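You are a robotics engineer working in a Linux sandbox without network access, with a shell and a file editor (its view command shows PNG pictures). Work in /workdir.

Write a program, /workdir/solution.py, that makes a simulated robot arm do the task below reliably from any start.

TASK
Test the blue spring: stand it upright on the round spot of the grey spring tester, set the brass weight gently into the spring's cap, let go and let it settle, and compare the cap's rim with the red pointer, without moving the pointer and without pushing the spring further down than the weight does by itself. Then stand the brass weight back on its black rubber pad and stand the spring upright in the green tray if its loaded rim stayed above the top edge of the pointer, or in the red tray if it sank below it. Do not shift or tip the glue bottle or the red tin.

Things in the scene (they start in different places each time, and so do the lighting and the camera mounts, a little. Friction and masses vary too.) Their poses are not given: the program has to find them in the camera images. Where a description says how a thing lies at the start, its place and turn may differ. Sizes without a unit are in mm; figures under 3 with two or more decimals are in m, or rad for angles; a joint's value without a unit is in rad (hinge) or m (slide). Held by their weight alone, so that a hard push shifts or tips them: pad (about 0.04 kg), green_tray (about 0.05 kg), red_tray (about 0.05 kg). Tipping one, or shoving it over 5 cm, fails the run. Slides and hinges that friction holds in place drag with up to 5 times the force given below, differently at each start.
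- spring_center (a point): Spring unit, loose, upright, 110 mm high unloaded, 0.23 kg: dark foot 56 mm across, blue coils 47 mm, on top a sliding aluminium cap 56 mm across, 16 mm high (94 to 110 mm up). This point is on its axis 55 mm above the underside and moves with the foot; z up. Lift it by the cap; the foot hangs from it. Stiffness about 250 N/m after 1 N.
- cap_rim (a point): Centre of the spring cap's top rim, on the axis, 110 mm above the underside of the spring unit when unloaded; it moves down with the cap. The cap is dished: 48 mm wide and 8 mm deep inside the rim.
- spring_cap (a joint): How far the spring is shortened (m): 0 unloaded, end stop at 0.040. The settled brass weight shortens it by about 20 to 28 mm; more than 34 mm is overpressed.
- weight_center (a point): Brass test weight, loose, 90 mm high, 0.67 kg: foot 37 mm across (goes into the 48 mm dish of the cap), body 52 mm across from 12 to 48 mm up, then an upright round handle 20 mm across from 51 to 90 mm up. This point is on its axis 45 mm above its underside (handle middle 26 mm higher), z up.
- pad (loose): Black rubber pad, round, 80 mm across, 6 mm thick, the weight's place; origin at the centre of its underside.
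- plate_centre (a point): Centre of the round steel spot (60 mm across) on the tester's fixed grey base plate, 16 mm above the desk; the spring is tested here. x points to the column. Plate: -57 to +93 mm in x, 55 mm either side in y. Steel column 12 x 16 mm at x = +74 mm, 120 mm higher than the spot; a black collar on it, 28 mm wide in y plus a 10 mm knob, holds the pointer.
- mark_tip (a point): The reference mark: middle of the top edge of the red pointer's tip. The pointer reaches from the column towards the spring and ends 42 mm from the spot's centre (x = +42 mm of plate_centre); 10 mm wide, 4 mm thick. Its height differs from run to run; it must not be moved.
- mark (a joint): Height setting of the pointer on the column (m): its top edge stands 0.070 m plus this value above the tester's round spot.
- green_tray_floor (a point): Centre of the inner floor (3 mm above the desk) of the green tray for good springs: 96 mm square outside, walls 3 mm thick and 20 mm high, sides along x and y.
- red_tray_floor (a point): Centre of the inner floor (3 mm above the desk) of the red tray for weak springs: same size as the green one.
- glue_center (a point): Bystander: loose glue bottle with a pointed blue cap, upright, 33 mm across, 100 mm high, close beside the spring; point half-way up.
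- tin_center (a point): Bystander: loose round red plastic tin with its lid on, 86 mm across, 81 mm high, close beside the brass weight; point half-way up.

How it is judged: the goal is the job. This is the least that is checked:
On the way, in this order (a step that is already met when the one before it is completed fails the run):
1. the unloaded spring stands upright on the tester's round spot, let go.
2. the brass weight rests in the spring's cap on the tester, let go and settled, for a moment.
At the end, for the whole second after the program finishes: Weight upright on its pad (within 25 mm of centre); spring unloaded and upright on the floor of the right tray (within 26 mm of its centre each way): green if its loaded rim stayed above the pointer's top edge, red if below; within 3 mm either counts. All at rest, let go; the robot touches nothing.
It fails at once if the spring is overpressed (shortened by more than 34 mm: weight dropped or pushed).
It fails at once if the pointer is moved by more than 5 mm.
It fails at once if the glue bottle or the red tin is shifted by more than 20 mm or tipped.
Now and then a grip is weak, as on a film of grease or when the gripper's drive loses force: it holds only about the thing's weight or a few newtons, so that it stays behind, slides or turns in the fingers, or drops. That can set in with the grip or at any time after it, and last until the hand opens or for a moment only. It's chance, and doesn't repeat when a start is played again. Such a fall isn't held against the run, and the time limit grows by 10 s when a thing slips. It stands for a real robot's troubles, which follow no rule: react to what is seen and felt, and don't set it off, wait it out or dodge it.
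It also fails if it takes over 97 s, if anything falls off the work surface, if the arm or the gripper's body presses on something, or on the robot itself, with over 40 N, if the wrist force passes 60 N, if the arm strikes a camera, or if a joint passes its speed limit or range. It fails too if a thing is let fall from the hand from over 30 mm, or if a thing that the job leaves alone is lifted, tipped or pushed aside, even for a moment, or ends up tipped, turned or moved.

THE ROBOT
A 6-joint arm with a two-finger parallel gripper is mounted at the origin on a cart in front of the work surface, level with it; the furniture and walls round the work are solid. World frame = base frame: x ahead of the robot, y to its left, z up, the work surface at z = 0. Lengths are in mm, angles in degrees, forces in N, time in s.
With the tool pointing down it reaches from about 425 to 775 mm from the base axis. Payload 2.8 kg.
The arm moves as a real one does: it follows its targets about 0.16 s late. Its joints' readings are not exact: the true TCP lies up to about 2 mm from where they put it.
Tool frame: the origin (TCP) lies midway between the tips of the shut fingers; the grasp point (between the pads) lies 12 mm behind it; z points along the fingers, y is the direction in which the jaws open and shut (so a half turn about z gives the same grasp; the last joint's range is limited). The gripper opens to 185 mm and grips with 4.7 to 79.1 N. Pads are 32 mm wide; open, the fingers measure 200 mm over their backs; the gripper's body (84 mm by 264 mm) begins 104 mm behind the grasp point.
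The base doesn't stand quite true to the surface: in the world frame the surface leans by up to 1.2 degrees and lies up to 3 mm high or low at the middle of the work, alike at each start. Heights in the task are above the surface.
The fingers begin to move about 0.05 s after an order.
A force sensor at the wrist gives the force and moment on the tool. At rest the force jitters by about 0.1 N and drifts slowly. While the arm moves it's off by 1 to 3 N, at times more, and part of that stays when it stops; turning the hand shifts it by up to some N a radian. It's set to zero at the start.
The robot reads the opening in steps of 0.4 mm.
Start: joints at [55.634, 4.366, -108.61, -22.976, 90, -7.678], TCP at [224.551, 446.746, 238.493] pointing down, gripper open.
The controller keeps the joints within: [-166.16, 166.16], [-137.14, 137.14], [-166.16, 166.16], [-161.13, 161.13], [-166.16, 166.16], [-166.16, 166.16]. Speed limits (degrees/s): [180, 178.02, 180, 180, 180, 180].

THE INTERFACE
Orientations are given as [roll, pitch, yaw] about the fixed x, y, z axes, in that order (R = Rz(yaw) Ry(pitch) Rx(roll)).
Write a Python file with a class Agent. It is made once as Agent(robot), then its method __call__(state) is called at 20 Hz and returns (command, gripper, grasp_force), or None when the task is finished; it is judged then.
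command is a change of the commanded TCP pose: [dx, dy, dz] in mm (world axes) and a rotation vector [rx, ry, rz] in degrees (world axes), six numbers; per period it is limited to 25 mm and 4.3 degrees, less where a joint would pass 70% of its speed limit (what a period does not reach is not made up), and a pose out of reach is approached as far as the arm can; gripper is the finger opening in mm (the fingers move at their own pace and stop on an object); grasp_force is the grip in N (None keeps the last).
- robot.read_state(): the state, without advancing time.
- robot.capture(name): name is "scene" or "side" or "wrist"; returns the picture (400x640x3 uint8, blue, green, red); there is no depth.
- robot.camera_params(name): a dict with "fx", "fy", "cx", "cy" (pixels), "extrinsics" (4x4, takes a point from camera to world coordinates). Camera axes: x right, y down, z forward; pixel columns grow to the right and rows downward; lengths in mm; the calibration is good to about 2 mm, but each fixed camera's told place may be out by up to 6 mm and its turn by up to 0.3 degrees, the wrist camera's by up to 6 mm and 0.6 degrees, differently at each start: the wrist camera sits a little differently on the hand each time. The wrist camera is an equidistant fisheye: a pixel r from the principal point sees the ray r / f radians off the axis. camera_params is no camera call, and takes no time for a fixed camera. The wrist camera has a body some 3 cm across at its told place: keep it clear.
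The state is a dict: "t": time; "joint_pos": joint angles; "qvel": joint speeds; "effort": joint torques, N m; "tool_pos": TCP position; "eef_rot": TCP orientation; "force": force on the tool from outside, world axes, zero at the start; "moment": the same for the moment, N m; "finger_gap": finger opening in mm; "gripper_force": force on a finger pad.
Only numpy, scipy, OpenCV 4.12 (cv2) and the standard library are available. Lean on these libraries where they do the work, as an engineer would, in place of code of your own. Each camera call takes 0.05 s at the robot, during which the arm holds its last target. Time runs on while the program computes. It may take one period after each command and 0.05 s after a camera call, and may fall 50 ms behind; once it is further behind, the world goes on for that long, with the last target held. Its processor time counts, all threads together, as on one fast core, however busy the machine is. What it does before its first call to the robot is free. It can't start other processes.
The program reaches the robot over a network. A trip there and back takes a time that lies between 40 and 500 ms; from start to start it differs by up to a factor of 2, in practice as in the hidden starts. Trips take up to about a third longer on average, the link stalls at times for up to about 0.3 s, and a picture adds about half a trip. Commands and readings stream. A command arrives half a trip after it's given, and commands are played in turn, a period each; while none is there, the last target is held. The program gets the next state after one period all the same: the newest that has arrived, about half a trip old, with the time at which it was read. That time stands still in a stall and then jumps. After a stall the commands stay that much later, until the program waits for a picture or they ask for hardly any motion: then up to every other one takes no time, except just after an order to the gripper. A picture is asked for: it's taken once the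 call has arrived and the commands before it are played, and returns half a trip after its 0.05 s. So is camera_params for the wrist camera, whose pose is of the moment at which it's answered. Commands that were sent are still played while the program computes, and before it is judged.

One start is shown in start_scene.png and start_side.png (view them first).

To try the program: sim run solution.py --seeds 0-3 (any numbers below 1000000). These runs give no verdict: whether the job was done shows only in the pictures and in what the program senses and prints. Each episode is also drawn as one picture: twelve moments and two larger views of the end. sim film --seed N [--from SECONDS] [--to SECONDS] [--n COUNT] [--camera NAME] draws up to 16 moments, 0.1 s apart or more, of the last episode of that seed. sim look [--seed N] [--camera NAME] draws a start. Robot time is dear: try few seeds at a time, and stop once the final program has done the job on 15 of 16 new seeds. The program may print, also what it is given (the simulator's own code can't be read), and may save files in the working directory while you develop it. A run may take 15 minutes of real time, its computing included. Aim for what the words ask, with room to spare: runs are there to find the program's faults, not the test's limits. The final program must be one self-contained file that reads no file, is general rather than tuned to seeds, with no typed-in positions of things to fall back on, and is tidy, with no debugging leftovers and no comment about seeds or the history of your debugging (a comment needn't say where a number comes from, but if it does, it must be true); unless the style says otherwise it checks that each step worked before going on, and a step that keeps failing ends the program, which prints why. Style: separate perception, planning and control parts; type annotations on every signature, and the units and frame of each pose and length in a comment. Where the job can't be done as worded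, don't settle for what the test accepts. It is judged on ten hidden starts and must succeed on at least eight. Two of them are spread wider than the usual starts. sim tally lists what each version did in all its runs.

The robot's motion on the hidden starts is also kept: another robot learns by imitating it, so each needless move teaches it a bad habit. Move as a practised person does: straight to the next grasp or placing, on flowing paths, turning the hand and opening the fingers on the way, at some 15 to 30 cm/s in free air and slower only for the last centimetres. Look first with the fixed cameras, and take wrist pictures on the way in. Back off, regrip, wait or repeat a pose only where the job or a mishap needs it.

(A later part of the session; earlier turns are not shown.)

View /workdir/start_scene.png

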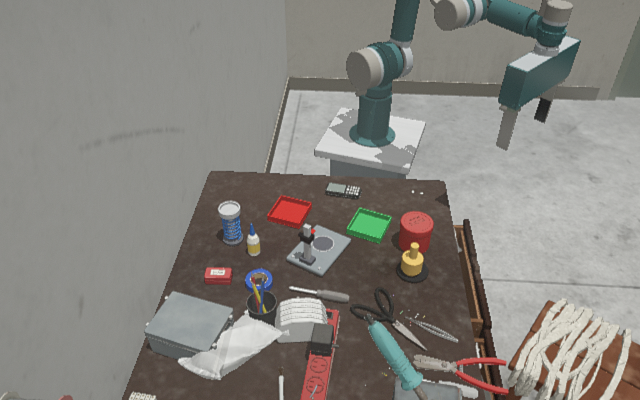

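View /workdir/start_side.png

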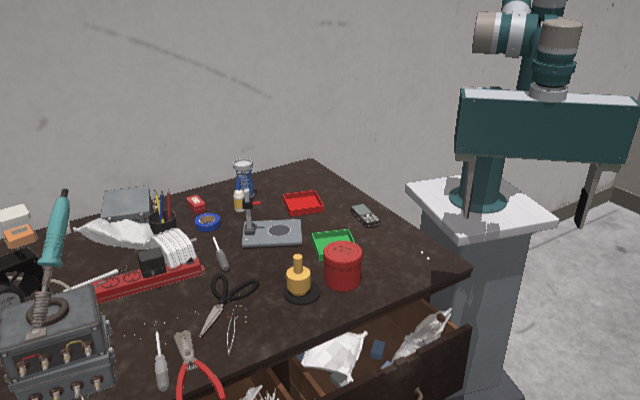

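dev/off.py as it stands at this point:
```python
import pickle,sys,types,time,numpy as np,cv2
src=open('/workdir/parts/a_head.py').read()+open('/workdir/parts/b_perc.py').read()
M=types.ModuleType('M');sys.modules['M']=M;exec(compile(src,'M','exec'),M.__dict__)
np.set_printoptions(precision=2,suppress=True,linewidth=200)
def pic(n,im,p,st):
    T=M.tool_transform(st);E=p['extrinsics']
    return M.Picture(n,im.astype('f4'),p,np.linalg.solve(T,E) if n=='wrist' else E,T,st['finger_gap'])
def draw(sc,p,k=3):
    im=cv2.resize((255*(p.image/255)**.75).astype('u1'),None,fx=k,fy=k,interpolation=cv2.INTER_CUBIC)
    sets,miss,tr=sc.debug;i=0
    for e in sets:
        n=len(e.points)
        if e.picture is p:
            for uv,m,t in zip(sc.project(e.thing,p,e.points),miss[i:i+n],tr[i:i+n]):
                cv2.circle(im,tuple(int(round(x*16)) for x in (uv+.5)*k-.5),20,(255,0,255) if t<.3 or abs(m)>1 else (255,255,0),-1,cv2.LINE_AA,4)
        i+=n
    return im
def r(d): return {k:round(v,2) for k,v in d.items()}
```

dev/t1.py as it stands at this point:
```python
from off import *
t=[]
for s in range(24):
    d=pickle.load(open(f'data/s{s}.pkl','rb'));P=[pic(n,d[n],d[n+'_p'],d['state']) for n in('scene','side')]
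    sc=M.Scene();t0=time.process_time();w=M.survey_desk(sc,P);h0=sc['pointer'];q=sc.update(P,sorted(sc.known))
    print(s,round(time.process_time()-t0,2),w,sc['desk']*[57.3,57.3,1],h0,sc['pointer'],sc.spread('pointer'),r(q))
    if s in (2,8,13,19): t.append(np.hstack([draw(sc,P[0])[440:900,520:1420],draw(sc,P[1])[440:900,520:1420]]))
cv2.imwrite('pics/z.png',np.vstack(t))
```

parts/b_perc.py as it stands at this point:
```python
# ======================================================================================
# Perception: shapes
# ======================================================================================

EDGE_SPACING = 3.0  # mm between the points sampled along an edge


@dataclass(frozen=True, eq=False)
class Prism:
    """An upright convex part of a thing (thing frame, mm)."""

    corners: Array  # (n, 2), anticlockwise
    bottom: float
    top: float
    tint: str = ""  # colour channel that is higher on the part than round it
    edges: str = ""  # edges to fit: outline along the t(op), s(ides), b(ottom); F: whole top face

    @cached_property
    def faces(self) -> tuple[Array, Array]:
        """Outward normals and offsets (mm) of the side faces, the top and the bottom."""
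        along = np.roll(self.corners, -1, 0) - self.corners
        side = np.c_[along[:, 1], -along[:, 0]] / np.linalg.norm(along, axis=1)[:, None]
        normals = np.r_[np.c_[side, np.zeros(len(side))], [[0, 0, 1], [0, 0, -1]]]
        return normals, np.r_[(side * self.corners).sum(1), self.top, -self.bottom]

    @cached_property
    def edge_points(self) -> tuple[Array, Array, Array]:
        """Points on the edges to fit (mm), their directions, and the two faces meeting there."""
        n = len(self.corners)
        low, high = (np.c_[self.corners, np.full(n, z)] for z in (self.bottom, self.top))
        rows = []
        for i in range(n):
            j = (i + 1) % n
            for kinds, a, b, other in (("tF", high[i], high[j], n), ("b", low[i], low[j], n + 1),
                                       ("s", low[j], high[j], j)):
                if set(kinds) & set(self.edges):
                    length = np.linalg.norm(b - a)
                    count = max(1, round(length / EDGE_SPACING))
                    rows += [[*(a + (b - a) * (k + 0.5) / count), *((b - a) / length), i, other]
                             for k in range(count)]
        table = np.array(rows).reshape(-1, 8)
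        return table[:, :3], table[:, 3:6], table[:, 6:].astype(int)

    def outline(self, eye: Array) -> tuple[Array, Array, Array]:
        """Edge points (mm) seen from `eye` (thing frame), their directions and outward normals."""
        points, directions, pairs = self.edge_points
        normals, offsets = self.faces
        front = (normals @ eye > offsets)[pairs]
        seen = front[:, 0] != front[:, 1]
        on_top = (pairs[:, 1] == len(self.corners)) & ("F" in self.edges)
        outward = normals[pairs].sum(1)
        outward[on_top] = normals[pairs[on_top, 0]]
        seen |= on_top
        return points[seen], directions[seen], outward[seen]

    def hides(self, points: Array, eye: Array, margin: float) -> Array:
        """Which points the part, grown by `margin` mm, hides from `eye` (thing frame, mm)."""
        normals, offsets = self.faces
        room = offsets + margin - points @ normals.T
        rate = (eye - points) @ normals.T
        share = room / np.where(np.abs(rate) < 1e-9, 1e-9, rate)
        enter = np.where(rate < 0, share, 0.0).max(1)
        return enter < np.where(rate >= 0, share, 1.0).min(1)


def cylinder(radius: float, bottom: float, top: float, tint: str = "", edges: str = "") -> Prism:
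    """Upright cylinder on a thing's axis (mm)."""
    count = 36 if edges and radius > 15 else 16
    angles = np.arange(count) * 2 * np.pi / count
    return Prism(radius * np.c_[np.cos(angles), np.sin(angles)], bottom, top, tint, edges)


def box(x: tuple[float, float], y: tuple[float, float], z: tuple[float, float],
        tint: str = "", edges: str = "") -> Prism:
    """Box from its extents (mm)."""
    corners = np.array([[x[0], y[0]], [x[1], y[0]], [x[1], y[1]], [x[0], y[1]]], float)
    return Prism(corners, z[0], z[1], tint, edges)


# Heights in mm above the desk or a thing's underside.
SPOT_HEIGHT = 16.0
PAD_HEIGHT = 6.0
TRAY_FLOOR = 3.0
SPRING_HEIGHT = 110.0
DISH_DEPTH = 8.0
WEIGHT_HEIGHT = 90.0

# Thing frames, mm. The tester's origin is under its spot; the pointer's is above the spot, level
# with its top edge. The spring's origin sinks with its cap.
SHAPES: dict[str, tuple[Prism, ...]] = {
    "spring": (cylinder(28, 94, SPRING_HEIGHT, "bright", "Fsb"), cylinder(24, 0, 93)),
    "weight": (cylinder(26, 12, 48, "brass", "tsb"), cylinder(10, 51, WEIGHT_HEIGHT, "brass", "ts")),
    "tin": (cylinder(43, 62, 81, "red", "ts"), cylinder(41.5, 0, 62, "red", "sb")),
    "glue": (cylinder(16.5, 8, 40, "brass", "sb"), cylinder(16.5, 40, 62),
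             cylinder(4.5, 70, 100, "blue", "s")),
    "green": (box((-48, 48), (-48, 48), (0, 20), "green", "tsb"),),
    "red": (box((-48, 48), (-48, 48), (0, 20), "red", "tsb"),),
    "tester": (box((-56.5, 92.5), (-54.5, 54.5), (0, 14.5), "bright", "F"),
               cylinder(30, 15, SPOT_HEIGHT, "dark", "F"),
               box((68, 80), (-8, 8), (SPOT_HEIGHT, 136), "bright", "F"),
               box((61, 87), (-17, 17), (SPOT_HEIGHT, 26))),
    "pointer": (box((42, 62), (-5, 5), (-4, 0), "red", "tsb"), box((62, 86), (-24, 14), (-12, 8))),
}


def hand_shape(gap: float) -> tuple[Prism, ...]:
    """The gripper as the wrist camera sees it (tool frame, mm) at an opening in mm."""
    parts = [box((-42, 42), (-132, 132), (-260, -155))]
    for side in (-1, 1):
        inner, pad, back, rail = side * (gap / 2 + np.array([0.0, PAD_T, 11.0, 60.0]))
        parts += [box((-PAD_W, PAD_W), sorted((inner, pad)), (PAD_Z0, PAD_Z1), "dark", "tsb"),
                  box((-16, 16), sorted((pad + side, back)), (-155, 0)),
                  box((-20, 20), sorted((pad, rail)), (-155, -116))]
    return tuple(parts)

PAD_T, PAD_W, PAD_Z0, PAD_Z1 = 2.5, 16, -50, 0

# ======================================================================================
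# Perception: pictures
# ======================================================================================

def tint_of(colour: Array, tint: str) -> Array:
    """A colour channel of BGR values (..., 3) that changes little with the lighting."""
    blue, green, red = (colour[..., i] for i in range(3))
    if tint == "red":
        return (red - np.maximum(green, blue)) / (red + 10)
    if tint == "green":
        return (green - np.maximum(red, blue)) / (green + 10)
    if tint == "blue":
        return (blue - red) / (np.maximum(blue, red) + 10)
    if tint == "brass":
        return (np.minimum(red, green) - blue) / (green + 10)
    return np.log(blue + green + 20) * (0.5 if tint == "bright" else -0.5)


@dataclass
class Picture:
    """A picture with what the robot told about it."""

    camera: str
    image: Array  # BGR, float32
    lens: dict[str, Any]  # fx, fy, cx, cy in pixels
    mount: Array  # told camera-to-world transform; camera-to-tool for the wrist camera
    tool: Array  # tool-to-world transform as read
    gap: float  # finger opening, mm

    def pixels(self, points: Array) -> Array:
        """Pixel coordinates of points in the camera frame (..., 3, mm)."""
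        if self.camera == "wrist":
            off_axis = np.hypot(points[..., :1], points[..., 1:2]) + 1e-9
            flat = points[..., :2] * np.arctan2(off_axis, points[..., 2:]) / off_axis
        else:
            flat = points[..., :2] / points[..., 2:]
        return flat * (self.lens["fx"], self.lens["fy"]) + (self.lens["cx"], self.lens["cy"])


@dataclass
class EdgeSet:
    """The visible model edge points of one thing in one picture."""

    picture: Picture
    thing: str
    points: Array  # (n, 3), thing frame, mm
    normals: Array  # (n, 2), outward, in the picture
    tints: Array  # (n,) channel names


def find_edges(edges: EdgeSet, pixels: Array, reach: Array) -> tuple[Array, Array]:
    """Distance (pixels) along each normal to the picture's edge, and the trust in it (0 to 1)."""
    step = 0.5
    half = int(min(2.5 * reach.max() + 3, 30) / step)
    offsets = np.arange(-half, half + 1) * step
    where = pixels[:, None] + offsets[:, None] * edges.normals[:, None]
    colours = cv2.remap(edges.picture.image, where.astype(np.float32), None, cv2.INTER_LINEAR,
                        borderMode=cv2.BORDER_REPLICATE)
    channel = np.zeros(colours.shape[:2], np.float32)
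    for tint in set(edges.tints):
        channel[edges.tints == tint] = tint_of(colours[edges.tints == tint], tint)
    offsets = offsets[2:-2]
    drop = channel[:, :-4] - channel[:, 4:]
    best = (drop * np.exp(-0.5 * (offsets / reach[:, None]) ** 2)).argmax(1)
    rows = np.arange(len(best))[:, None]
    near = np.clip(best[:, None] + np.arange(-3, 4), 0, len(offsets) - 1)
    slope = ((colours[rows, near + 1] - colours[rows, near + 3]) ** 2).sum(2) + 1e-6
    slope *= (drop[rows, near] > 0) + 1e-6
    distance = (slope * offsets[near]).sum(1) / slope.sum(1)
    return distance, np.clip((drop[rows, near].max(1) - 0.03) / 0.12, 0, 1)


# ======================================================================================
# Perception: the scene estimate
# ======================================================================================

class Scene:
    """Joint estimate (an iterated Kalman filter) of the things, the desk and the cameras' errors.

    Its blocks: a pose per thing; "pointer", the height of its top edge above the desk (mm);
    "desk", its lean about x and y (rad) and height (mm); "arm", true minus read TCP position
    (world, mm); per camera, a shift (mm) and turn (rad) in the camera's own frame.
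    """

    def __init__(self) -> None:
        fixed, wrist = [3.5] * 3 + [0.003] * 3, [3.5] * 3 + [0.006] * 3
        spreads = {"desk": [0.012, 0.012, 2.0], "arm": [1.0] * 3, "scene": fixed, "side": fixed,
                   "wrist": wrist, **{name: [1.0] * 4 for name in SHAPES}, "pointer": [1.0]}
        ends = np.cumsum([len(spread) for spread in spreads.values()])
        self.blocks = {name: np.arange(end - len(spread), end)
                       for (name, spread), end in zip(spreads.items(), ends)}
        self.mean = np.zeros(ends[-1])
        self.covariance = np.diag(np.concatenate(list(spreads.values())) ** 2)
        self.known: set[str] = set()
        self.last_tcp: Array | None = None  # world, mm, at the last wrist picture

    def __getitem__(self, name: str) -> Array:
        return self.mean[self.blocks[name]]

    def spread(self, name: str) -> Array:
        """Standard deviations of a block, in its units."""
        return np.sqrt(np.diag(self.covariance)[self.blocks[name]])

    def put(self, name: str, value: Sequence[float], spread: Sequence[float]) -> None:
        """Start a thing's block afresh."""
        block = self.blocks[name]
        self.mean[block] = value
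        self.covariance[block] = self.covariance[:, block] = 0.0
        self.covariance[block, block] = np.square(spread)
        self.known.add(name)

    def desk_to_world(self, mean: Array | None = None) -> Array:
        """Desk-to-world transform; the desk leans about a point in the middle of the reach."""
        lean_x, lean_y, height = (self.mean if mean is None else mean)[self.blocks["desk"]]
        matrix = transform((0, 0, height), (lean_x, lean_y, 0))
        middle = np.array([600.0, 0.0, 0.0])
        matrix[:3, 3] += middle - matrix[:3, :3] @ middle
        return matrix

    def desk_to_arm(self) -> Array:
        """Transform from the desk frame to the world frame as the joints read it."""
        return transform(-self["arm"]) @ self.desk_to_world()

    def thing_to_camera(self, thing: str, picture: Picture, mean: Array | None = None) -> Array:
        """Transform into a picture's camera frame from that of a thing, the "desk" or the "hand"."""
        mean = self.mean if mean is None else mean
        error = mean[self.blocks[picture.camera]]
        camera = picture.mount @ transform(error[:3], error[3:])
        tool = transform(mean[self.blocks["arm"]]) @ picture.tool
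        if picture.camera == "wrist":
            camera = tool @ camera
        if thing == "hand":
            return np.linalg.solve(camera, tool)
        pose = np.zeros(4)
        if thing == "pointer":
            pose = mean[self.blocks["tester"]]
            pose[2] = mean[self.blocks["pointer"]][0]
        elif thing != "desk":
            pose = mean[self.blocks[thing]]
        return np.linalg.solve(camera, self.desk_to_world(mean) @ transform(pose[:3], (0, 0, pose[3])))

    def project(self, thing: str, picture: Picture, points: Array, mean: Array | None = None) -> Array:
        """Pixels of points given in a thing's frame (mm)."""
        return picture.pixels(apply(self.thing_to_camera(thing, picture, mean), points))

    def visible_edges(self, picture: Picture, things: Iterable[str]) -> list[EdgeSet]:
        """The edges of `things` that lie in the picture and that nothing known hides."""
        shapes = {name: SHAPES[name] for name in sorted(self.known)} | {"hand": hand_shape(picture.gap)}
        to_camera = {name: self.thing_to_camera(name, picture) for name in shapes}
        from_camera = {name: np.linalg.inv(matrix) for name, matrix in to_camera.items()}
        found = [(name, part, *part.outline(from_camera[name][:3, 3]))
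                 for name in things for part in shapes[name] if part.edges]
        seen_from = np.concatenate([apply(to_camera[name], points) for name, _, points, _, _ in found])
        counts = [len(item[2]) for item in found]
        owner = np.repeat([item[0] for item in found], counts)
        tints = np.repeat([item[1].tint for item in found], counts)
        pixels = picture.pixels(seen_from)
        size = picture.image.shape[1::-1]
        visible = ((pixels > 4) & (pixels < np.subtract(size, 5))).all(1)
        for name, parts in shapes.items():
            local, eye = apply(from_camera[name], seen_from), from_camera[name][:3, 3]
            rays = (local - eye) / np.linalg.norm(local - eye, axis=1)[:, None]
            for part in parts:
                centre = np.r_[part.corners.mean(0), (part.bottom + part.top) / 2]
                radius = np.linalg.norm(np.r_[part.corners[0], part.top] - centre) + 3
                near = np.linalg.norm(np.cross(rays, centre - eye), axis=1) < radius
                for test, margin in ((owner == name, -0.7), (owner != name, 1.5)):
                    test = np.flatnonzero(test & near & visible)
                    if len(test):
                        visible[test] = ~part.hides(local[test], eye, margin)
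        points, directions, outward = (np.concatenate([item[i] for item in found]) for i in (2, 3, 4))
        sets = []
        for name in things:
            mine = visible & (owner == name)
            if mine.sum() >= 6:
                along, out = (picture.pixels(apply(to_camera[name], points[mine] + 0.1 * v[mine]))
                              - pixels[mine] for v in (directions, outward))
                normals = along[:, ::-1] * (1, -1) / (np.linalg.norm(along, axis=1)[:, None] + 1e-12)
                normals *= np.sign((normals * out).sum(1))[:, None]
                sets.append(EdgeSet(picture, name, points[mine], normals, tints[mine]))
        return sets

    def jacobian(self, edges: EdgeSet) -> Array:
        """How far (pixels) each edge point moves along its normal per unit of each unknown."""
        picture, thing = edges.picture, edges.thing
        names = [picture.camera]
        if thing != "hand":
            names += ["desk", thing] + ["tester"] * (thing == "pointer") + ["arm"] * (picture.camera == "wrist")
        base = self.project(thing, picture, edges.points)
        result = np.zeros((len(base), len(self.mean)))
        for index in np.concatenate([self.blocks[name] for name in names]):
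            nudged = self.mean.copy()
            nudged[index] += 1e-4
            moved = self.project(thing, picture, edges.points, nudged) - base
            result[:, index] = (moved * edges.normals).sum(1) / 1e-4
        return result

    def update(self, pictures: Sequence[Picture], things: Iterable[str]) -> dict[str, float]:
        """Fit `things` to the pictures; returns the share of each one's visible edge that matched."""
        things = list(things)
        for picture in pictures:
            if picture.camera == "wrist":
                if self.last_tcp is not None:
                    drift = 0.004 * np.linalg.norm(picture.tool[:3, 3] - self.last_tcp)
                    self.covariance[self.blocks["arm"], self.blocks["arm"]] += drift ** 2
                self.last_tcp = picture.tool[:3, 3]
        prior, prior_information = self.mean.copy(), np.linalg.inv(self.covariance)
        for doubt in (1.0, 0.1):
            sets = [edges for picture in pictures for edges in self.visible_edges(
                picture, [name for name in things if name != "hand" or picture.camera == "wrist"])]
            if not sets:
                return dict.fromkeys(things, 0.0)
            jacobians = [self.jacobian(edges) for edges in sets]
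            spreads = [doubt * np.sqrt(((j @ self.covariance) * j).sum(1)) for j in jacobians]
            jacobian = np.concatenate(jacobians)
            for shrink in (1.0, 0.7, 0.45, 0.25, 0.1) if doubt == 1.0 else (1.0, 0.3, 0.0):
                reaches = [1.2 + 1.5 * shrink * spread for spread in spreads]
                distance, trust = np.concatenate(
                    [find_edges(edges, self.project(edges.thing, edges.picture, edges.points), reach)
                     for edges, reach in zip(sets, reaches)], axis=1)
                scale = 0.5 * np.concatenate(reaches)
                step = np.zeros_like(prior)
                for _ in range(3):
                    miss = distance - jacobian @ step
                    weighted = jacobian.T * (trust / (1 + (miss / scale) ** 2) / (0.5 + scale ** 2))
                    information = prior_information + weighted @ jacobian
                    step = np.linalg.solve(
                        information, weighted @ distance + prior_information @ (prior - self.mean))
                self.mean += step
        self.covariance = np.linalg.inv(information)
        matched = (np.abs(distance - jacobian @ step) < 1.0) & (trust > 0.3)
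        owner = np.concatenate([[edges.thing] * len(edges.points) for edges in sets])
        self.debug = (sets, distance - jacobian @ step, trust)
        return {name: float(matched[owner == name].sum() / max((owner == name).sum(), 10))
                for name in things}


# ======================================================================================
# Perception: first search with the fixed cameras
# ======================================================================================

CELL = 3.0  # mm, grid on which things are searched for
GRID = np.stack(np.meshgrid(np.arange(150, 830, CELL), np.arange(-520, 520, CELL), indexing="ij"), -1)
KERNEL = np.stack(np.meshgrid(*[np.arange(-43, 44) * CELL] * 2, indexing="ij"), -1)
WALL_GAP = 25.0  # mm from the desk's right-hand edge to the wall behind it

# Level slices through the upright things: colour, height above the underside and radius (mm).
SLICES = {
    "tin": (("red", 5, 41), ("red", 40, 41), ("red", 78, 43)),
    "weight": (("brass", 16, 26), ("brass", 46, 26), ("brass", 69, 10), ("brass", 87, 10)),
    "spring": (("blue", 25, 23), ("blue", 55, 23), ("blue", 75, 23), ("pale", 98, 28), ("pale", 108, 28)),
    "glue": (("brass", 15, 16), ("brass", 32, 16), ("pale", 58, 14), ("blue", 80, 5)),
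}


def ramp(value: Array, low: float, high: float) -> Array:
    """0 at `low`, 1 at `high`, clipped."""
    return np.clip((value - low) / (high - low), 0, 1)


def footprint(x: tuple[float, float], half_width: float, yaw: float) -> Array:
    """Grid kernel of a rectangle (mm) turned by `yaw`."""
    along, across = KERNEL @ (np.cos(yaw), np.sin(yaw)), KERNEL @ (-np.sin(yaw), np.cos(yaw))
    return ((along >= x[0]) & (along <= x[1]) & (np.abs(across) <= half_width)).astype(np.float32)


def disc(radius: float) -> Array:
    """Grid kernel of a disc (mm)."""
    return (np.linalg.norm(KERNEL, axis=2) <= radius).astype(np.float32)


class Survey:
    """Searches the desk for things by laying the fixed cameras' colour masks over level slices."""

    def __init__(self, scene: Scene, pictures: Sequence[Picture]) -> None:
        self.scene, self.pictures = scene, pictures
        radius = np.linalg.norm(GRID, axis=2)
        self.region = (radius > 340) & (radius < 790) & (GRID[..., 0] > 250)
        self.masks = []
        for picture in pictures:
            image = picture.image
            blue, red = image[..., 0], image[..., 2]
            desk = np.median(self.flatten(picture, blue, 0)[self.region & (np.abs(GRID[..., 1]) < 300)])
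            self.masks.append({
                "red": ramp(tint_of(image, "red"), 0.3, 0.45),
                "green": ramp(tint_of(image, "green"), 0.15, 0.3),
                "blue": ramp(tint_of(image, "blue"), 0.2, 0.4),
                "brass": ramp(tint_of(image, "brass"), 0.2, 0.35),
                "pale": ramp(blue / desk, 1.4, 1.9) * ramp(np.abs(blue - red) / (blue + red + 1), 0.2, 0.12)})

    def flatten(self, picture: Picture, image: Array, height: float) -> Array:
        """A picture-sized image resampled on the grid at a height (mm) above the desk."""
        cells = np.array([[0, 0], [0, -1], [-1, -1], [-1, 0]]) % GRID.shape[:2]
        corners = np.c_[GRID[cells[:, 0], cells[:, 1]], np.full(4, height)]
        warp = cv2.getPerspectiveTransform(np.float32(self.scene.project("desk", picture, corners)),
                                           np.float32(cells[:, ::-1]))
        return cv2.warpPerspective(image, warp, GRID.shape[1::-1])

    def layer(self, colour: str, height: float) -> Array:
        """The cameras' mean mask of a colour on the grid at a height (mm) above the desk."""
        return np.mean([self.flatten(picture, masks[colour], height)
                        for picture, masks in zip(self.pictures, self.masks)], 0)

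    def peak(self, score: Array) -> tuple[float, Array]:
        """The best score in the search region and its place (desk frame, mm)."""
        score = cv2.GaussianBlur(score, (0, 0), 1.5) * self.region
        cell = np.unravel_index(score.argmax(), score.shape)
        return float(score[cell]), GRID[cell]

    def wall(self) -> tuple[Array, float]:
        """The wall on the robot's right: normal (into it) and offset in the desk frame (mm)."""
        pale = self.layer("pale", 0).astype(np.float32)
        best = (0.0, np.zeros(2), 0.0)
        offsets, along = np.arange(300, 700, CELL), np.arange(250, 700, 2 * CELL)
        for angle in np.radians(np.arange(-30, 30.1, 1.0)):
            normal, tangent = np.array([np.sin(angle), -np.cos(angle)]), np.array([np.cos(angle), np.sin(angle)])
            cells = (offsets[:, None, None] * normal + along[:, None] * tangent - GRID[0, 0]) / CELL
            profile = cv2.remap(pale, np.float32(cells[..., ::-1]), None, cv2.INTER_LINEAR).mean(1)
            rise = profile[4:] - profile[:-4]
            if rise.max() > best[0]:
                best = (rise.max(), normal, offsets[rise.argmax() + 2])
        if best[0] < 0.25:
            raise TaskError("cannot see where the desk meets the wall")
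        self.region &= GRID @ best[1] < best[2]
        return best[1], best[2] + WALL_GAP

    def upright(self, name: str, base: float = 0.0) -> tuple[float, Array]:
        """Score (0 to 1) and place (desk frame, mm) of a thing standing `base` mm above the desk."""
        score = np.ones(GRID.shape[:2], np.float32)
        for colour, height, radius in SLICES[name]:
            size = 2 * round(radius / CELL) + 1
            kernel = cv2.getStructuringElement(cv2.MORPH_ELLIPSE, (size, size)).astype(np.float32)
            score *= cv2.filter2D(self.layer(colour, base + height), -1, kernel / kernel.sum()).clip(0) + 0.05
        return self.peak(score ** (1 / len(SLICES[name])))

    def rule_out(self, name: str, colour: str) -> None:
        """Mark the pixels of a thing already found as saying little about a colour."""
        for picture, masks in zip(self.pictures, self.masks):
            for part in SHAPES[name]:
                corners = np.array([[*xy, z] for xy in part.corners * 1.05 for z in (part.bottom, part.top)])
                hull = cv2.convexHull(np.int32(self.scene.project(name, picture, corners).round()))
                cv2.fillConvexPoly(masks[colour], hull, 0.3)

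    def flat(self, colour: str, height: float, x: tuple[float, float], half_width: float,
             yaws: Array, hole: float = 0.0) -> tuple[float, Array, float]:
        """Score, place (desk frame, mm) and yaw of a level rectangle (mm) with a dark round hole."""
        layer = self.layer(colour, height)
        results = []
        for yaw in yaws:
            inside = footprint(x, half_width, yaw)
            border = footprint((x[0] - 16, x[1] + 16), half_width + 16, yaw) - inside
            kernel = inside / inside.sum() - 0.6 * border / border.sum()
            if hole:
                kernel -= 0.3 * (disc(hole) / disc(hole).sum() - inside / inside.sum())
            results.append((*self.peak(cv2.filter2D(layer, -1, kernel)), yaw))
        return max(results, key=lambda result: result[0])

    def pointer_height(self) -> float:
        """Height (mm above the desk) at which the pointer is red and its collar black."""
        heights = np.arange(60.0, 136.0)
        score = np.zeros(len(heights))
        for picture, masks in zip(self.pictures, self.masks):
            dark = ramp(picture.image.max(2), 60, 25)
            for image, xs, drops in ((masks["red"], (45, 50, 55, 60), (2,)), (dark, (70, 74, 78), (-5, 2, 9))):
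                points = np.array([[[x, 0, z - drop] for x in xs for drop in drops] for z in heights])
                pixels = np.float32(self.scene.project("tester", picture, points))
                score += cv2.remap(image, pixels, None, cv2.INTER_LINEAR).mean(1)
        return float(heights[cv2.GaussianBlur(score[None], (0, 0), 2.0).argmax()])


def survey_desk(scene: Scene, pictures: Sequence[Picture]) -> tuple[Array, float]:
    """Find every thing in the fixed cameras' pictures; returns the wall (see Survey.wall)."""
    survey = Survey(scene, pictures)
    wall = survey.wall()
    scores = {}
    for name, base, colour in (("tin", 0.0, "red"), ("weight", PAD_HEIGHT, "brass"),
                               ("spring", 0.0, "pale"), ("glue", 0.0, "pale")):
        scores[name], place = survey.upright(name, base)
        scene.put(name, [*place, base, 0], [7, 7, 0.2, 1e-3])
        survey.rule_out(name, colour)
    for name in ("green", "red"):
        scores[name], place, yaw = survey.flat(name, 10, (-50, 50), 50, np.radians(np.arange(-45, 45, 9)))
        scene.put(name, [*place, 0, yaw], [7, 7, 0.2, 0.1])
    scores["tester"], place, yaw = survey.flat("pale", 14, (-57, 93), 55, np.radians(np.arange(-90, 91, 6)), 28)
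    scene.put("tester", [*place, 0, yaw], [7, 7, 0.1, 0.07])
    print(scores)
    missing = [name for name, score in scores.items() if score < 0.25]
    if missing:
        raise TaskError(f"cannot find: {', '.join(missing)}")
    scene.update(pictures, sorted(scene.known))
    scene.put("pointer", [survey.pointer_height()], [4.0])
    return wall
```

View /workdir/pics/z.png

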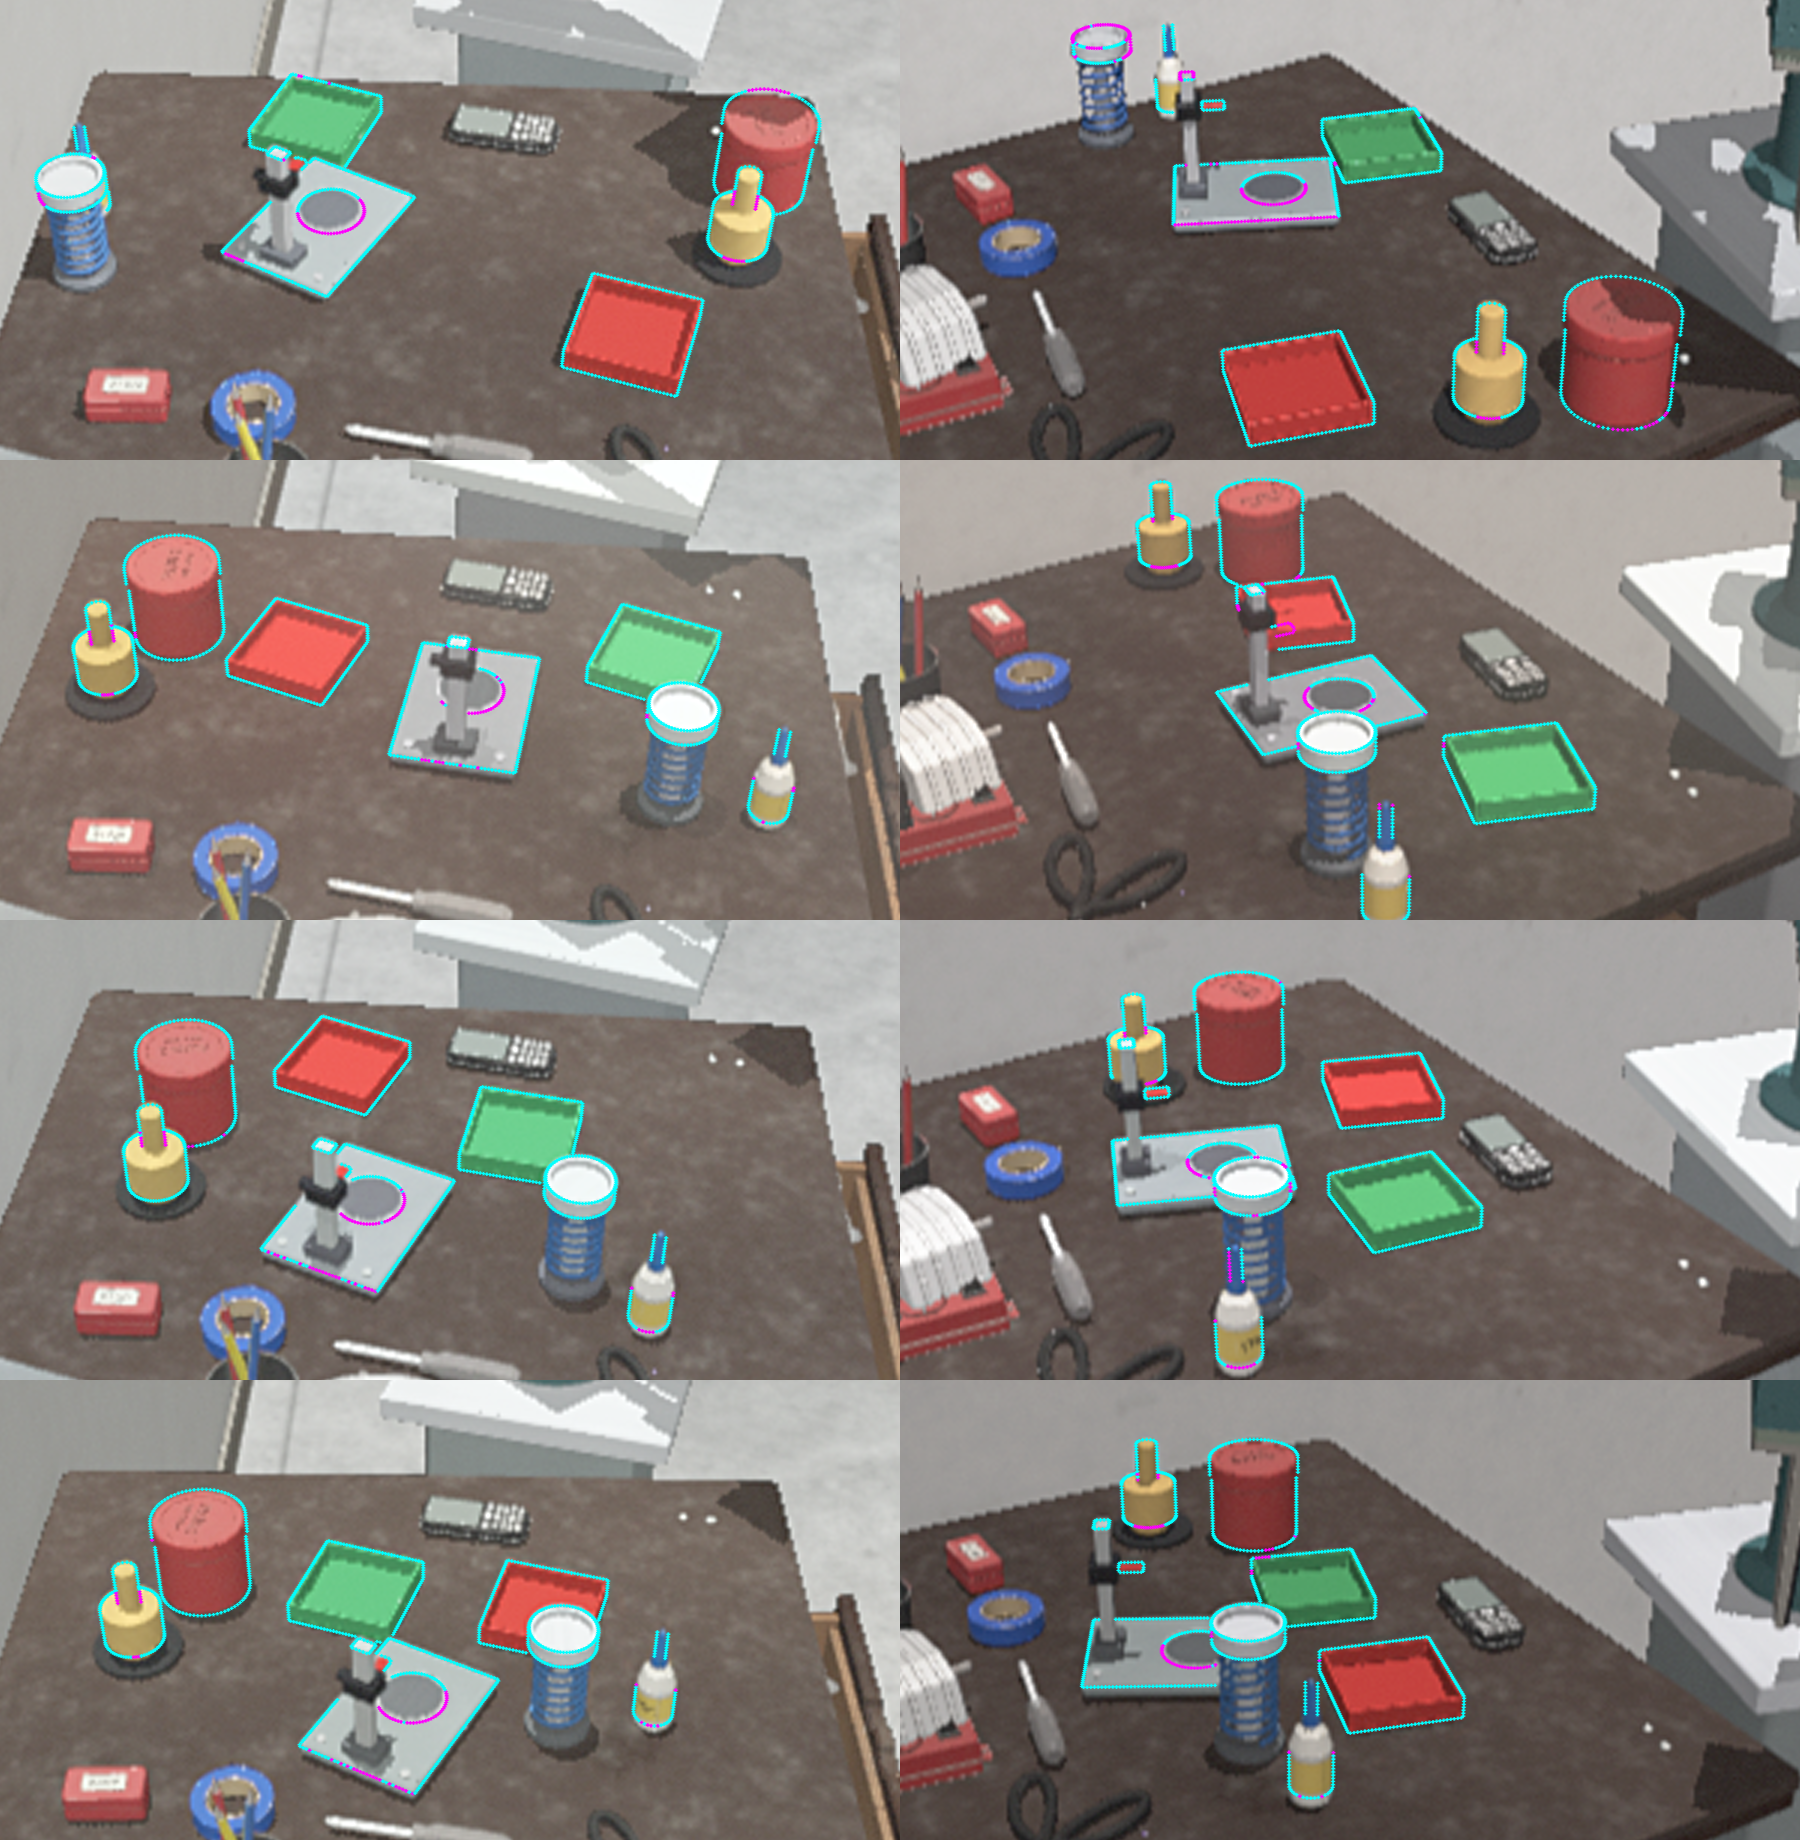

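```bash
cd /workdir; sed -i 's/cylinder(30, 15, SPOT_HEIGHT, "dark", "F")/cylinder(27.3, 15, SPOT_HEIGHT, "dark", "F")/; /print(scores)/d' parts/b_perc.py
cat > dev/t2.py <<'E'
from off import *
t=[]
for s in (15,2):
    P=[pic(n,im,p,st) for n,im,p,_,_,st in pickle.load(open(f'data/e{s}.pkl','rb'))['pics']]
    sc=M.Scene();w=M.survey_desk(sc,P[:2]);q=sc.update(P[:3],sorted(sc.known)+['hand'])
    for i,p in enumerate(P[2:]):
        if i:
            t0=time.process_time();q=sc.update([p],sorted(sc.known)+['hand'])
        else: t0=time.process_time()
        print(p.camera,round(time.process_time()-t0,3),r(q));print('   desk',sc['desk']*[57.3,57.3,1],'arm',sc['arm'],'cam',sc['wrist']*[1,1,1,57.3,57.3,57.3],sc['spring'],sc['weight'],sc['tester'],sc['pointer'])
        if i in (0,1,3): t.append(draw(sc,p)[250:1000,450:1950-0][:,:1400])
t=[cv2.resize(x,None,fx=.72,fy=.72,interpolation=cv2.INTER_AREA) for x in t]
cv2.imwrite('pics/z.png',np.hstack([np.vstack(t[:3]),np.vstack(t[3:])]))
E
export OPENBLAS_NUM_THREADS=1; python3 dev/t2.py
```

View /workdir/pics/z.png

```text
wrist 0.0 {'glue': 0.83, 'green': 0.99, 'pointer': 1.0, 'red': 0.99, 'spring': 0.95, 'tester': 0.99, 'tin': 0.98, 'weight': 0.85, 'hand': 0.58}
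   desk [ 0.96  0.4  -1.64] arm [-0.68 -0.01 -0.08] cam [ 5.14 -0.5   4.94  0.25  0.06 -0.03] [526.33 220.09  -0.03  -0.  ] [ 642.11 -279.25    6.04    0.  ] [600.53   8.83   0.02  -0.23] [105.92]
wrist 0.062 {'glue': 0.69, 'green': 0.96, 'pointer': 1.0, 'red': 1.0, 'spring': 0.86, 'tester': 1.0, 'tin': 0.0, 'weight': 0.78, 'hand': 0.71}
   desk [ 1.01  0.48 -2.76] arm [0.57 2.62 1.39] cam [5.16 0.27 4.78 0.48 0.04 0.1 ] [526.29 219.36   0.04   0.  ] [ 643.33 -280.78    6.08    0.  ] [600.93   7.7   -0.01  -0.22] [105.98]
wrist 0.072 {'glue': 0.0, 'green': 0.96, 'pointer': 1.0, 'red': 0.99, 'spring': 0.92, 'tester': 1.0, 'tin': 0.73, 'weight': 0.96, 'hand': 0.74}
   desk [ 1.15  0.39 -3.26] arm [1.62 1.76 1.12] cam [5.1  0.43 4.67 0.53 0.04 0.15] [526.53 219.58   0.08   0.  ] [ 643.4  -282.16    6.03    0.  ] [600.86   7.49   0.01  -0.22] [105.97]
wrist 0.062 {'glue': 0.0, 'green': 1.0, 'pointer': 1.0, 'red': 1.0, 'spring': 0.0, 'tester': 1.0, 'tin': 0.71, 'weight': 0.95, 'hand': 0.77}
   desk [ 1.17  0.37 -3.28] arm [1.92 1.74 1.11] cam [5.02 0.34 4.62 0.53 0.05 0.15] [526.63 219.61   0.07   0.  ] [ 643.58 -282.44    6.03    0.  ] [600.97   7.46   0.03  -0.22] [105.97]
side 0.056 {'glue': 0.85, 'green': 0.99, 'pointer': 1.0, 'red': 1.0, 'spring': 0.98, 'tester': 0.91, 'tin': 0.95, 'weight': 0.84, 'hand': 0.0}
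   desk [ 1.16  0.37 -3.24] arm [1.95 1.76 1.15] cam [5.01 0.32 4.63 0.52 0.05 0.15] [526.65 219.6    0.07  -0.  ] [ 643.6  -282.39    6.      0.  ] [600.99   7.47   0.03  -0.22] [105.95]
wrist 0.046 {'glue': 0.0, 'green': 0.0, 'pointer': 0.0, 'red': 1.0, 'spring': 0.0, 'tester': 1.0, 'tin': 0.66, 'weight': 0.91, 'hand': 0.78}
   desk [ 1.11  0.44 -2.74] arm [3.08 2.4  2.71] cam [4.85 0.09 4.65 0.47 0.09 0.16] [526.47 219.38   0.06  -0.  ] [ 643.57 -282.47    6.05    0.  ] [600.87   7.23   0.03  -0.22] [105.95]
scene 0.057 {'glue': 0.93, 'green': 1.0, 'pointer': 0.9, 'red': 1.0, 'spring': 0.99, 'tester': 0.9, 'tin': 0.97, 'weight': 0.87, 'hand': 0.0}
   desk [ 1.11  0.44 -2.74] arm [3.08 2.43 2.68] cam [4.86 0.11 4.65 0.47 0.09 0.16] [526.47 219.39   0.06  -0.  ] [ 643.56 -282.42    6.07    0.  ] [600.89   7.27   0.03  -0.22] [105.99]
side 0.057 {'glue': 0.85, 'green': 0.98, 'pointer': 1.0, 'red': 0.99, 'spring': 0.98, 'tester': 1.0, 'tin': 1.0, 'weight': 0.84, 'hand': 0.0}
   desk [ 1.11  0.44 -2.74] arm [3.1  2.43 2.69] cam [4.85 0.11 4.65 0.47 0.1  0.16] [526.49 219.37   0.07  -0.  ] [ 643.59 -282.42    6.04    0.  ] [600.92   7.25   0.04  -0.22] [105.98]
wrist 0.0 {'glue': 1.0, 'green': 0.96, 'pointer': 1.0, 'red': 1.0, 'spring': 0.62, 'tester': 0.83, 'tin': 0.87, 'weight': 0.85, 'hand': 0.61}
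   desk [ 0.43  0.24 -3.39] arm [0.24 1.14 0.21] cam [-1.87 -4.54 -0.73  0.28 -0.   -0.27] [ 650.21 -289.9     0.04   -0.  ] [445.74 243.3    5.95   0.  ] [ 522.89 -110.83   -0.01   -0.2 ] [106.74]
wrist 0.062 {'glue': 0.76, 'green': 0.0, 'pointer': 0.95, 'red': 1.0, 'spring': 0.0, 'tester': 0.87, 'tin': 0.59, 'weight': 0.77, 'hand': 0.86}
   desk [ 0.56  0.2  -4.06] arm [ 4.09  2.45 -1.79] cam [-1.31 -3.87 -0.89  0.48 -0.12 -0.26] [ 647.04 -290.4     0.03   -0.  ] [445.41 244.26   5.98   0.  ] [ 520.19 -110.85   -0.04   -0.2 ] [106.84]
wrist 0.067 {'glue': 0.73, 'green': 1.0, 'pointer': 1.0, 'red': 1.0, 'spring': 0.89, 'tester': 0.96, 'tin': 0.0, 'weight': 0.87, 'hand': 0.88}
   desk [ 0.77  0.06 -4.65] arm [ 6.4   5.94 -2.3 ] cam [-1.46 -3.85 -0.91  0.47 -0.07 -0.19] [ 647.46 -292.57    0.12   -0.  ] [445.66 244.31   6.03   0.  ] [ 519.68 -112.7    -0.14   -0.2 ] [106.73]
wrist 0.063 {'glue': 0.64, 'green': 0.98, 'pointer': 1.0, 'red': 0.97, 'spring': 0.77, 'tester': 0.94, 'tin': 0.0, 'weight': 0.9, 'hand': 0.91}
   desk [ 0.82  0.1  -5.03] arm [ 7.22  4.27 -2.09] cam [-1.35 -4.3  -0.86  0.35 -0.11 -0.2 ] [ 647.46 -293.76    0.14   -0.  ] [445.29 244.08   6.06   0.  ] [ 519.22 -113.63   -0.18   -0.2 ] [106.66]
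side 0.057 {'glue': 1.0, 'green': 0.93, 'pointer': 1.0, 'red': 1.0, 'spring': 0.34, 'tester': 0.74, 'tin': 0.92, 'weight': 0.85, 'hand': 0.0}
   desk [ 0.81  0.09 -5.17] arm [ 7.39  4.14 -2.18] cam [-1.39 -4.27 -0.87  0.36 -0.1  -0.2 ] [ 647.67 -293.93    0.15   -0.  ] [445.4  243.95   6.08   0.  ] [ 519.42 -113.79   -0.17   -0.2 ] [106.63]
wrist 0.053 {'glue': 0.75, 'green': 1.0, 'pointer': 0.79, 'red': 0.0, 'spring': 0.86, 'tester': 0.97, 'tin': 0.0, 'weight': 0.0, 'hand': 0.83}
   desk [ 0.83  0.21 -4.94] arm [ 8.76  3.6  -1.01] cam [-1.37 -4.76 -0.71  0.2  -0.1  -0.19] [ 647.04 -294.62    0.16    0.  ] [444.73 243.64   6.05   0.  ] [ 518.6  -114.34   -0.15   -0.2 ] [106.49]
scene 0.054 {'glue': 1.0, 'green': 0.98, 'pointer': 0.8, 'red': 1.0, 'spring': 0.91, 'tester': 0.88, 'tin': 0.94, 'weight': 0.84, 'hand': 0.0}
   desk [ 0.83  0.22 -4.93] arm [ 8.73  3.66 -1.05] cam [-1.37 -4.76 -0.71  0.2  -0.1  -0.19] [ 646.99 -294.52    0.19    0.  ] [444.73 243.68   6.06   0.  ] [ 518.6  -114.29   -0.16   -0.2 ] [106.51]
side 0.057 {'glue': 1.0, 'green': 0.96, 'pointer': 1.0, 'red': 1.0, 'spring': 0.35, 'tester': 0.74, 'tin': 0.93, 'weight': 0.86, 'hand': 0.0}
   desk [ 0.82  0.21 -5.09] arm [ 8.87  3.53 -1.17] cam [-1.38 -4.74 -0.71  0.2  -0.1  -0.19] [ 647.14 -294.64    0.19    0.  ] [444.79 243.6    6.08   0.  ] [ 518.74 -114.4    -0.16   -0.2 ] [106.52]
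```

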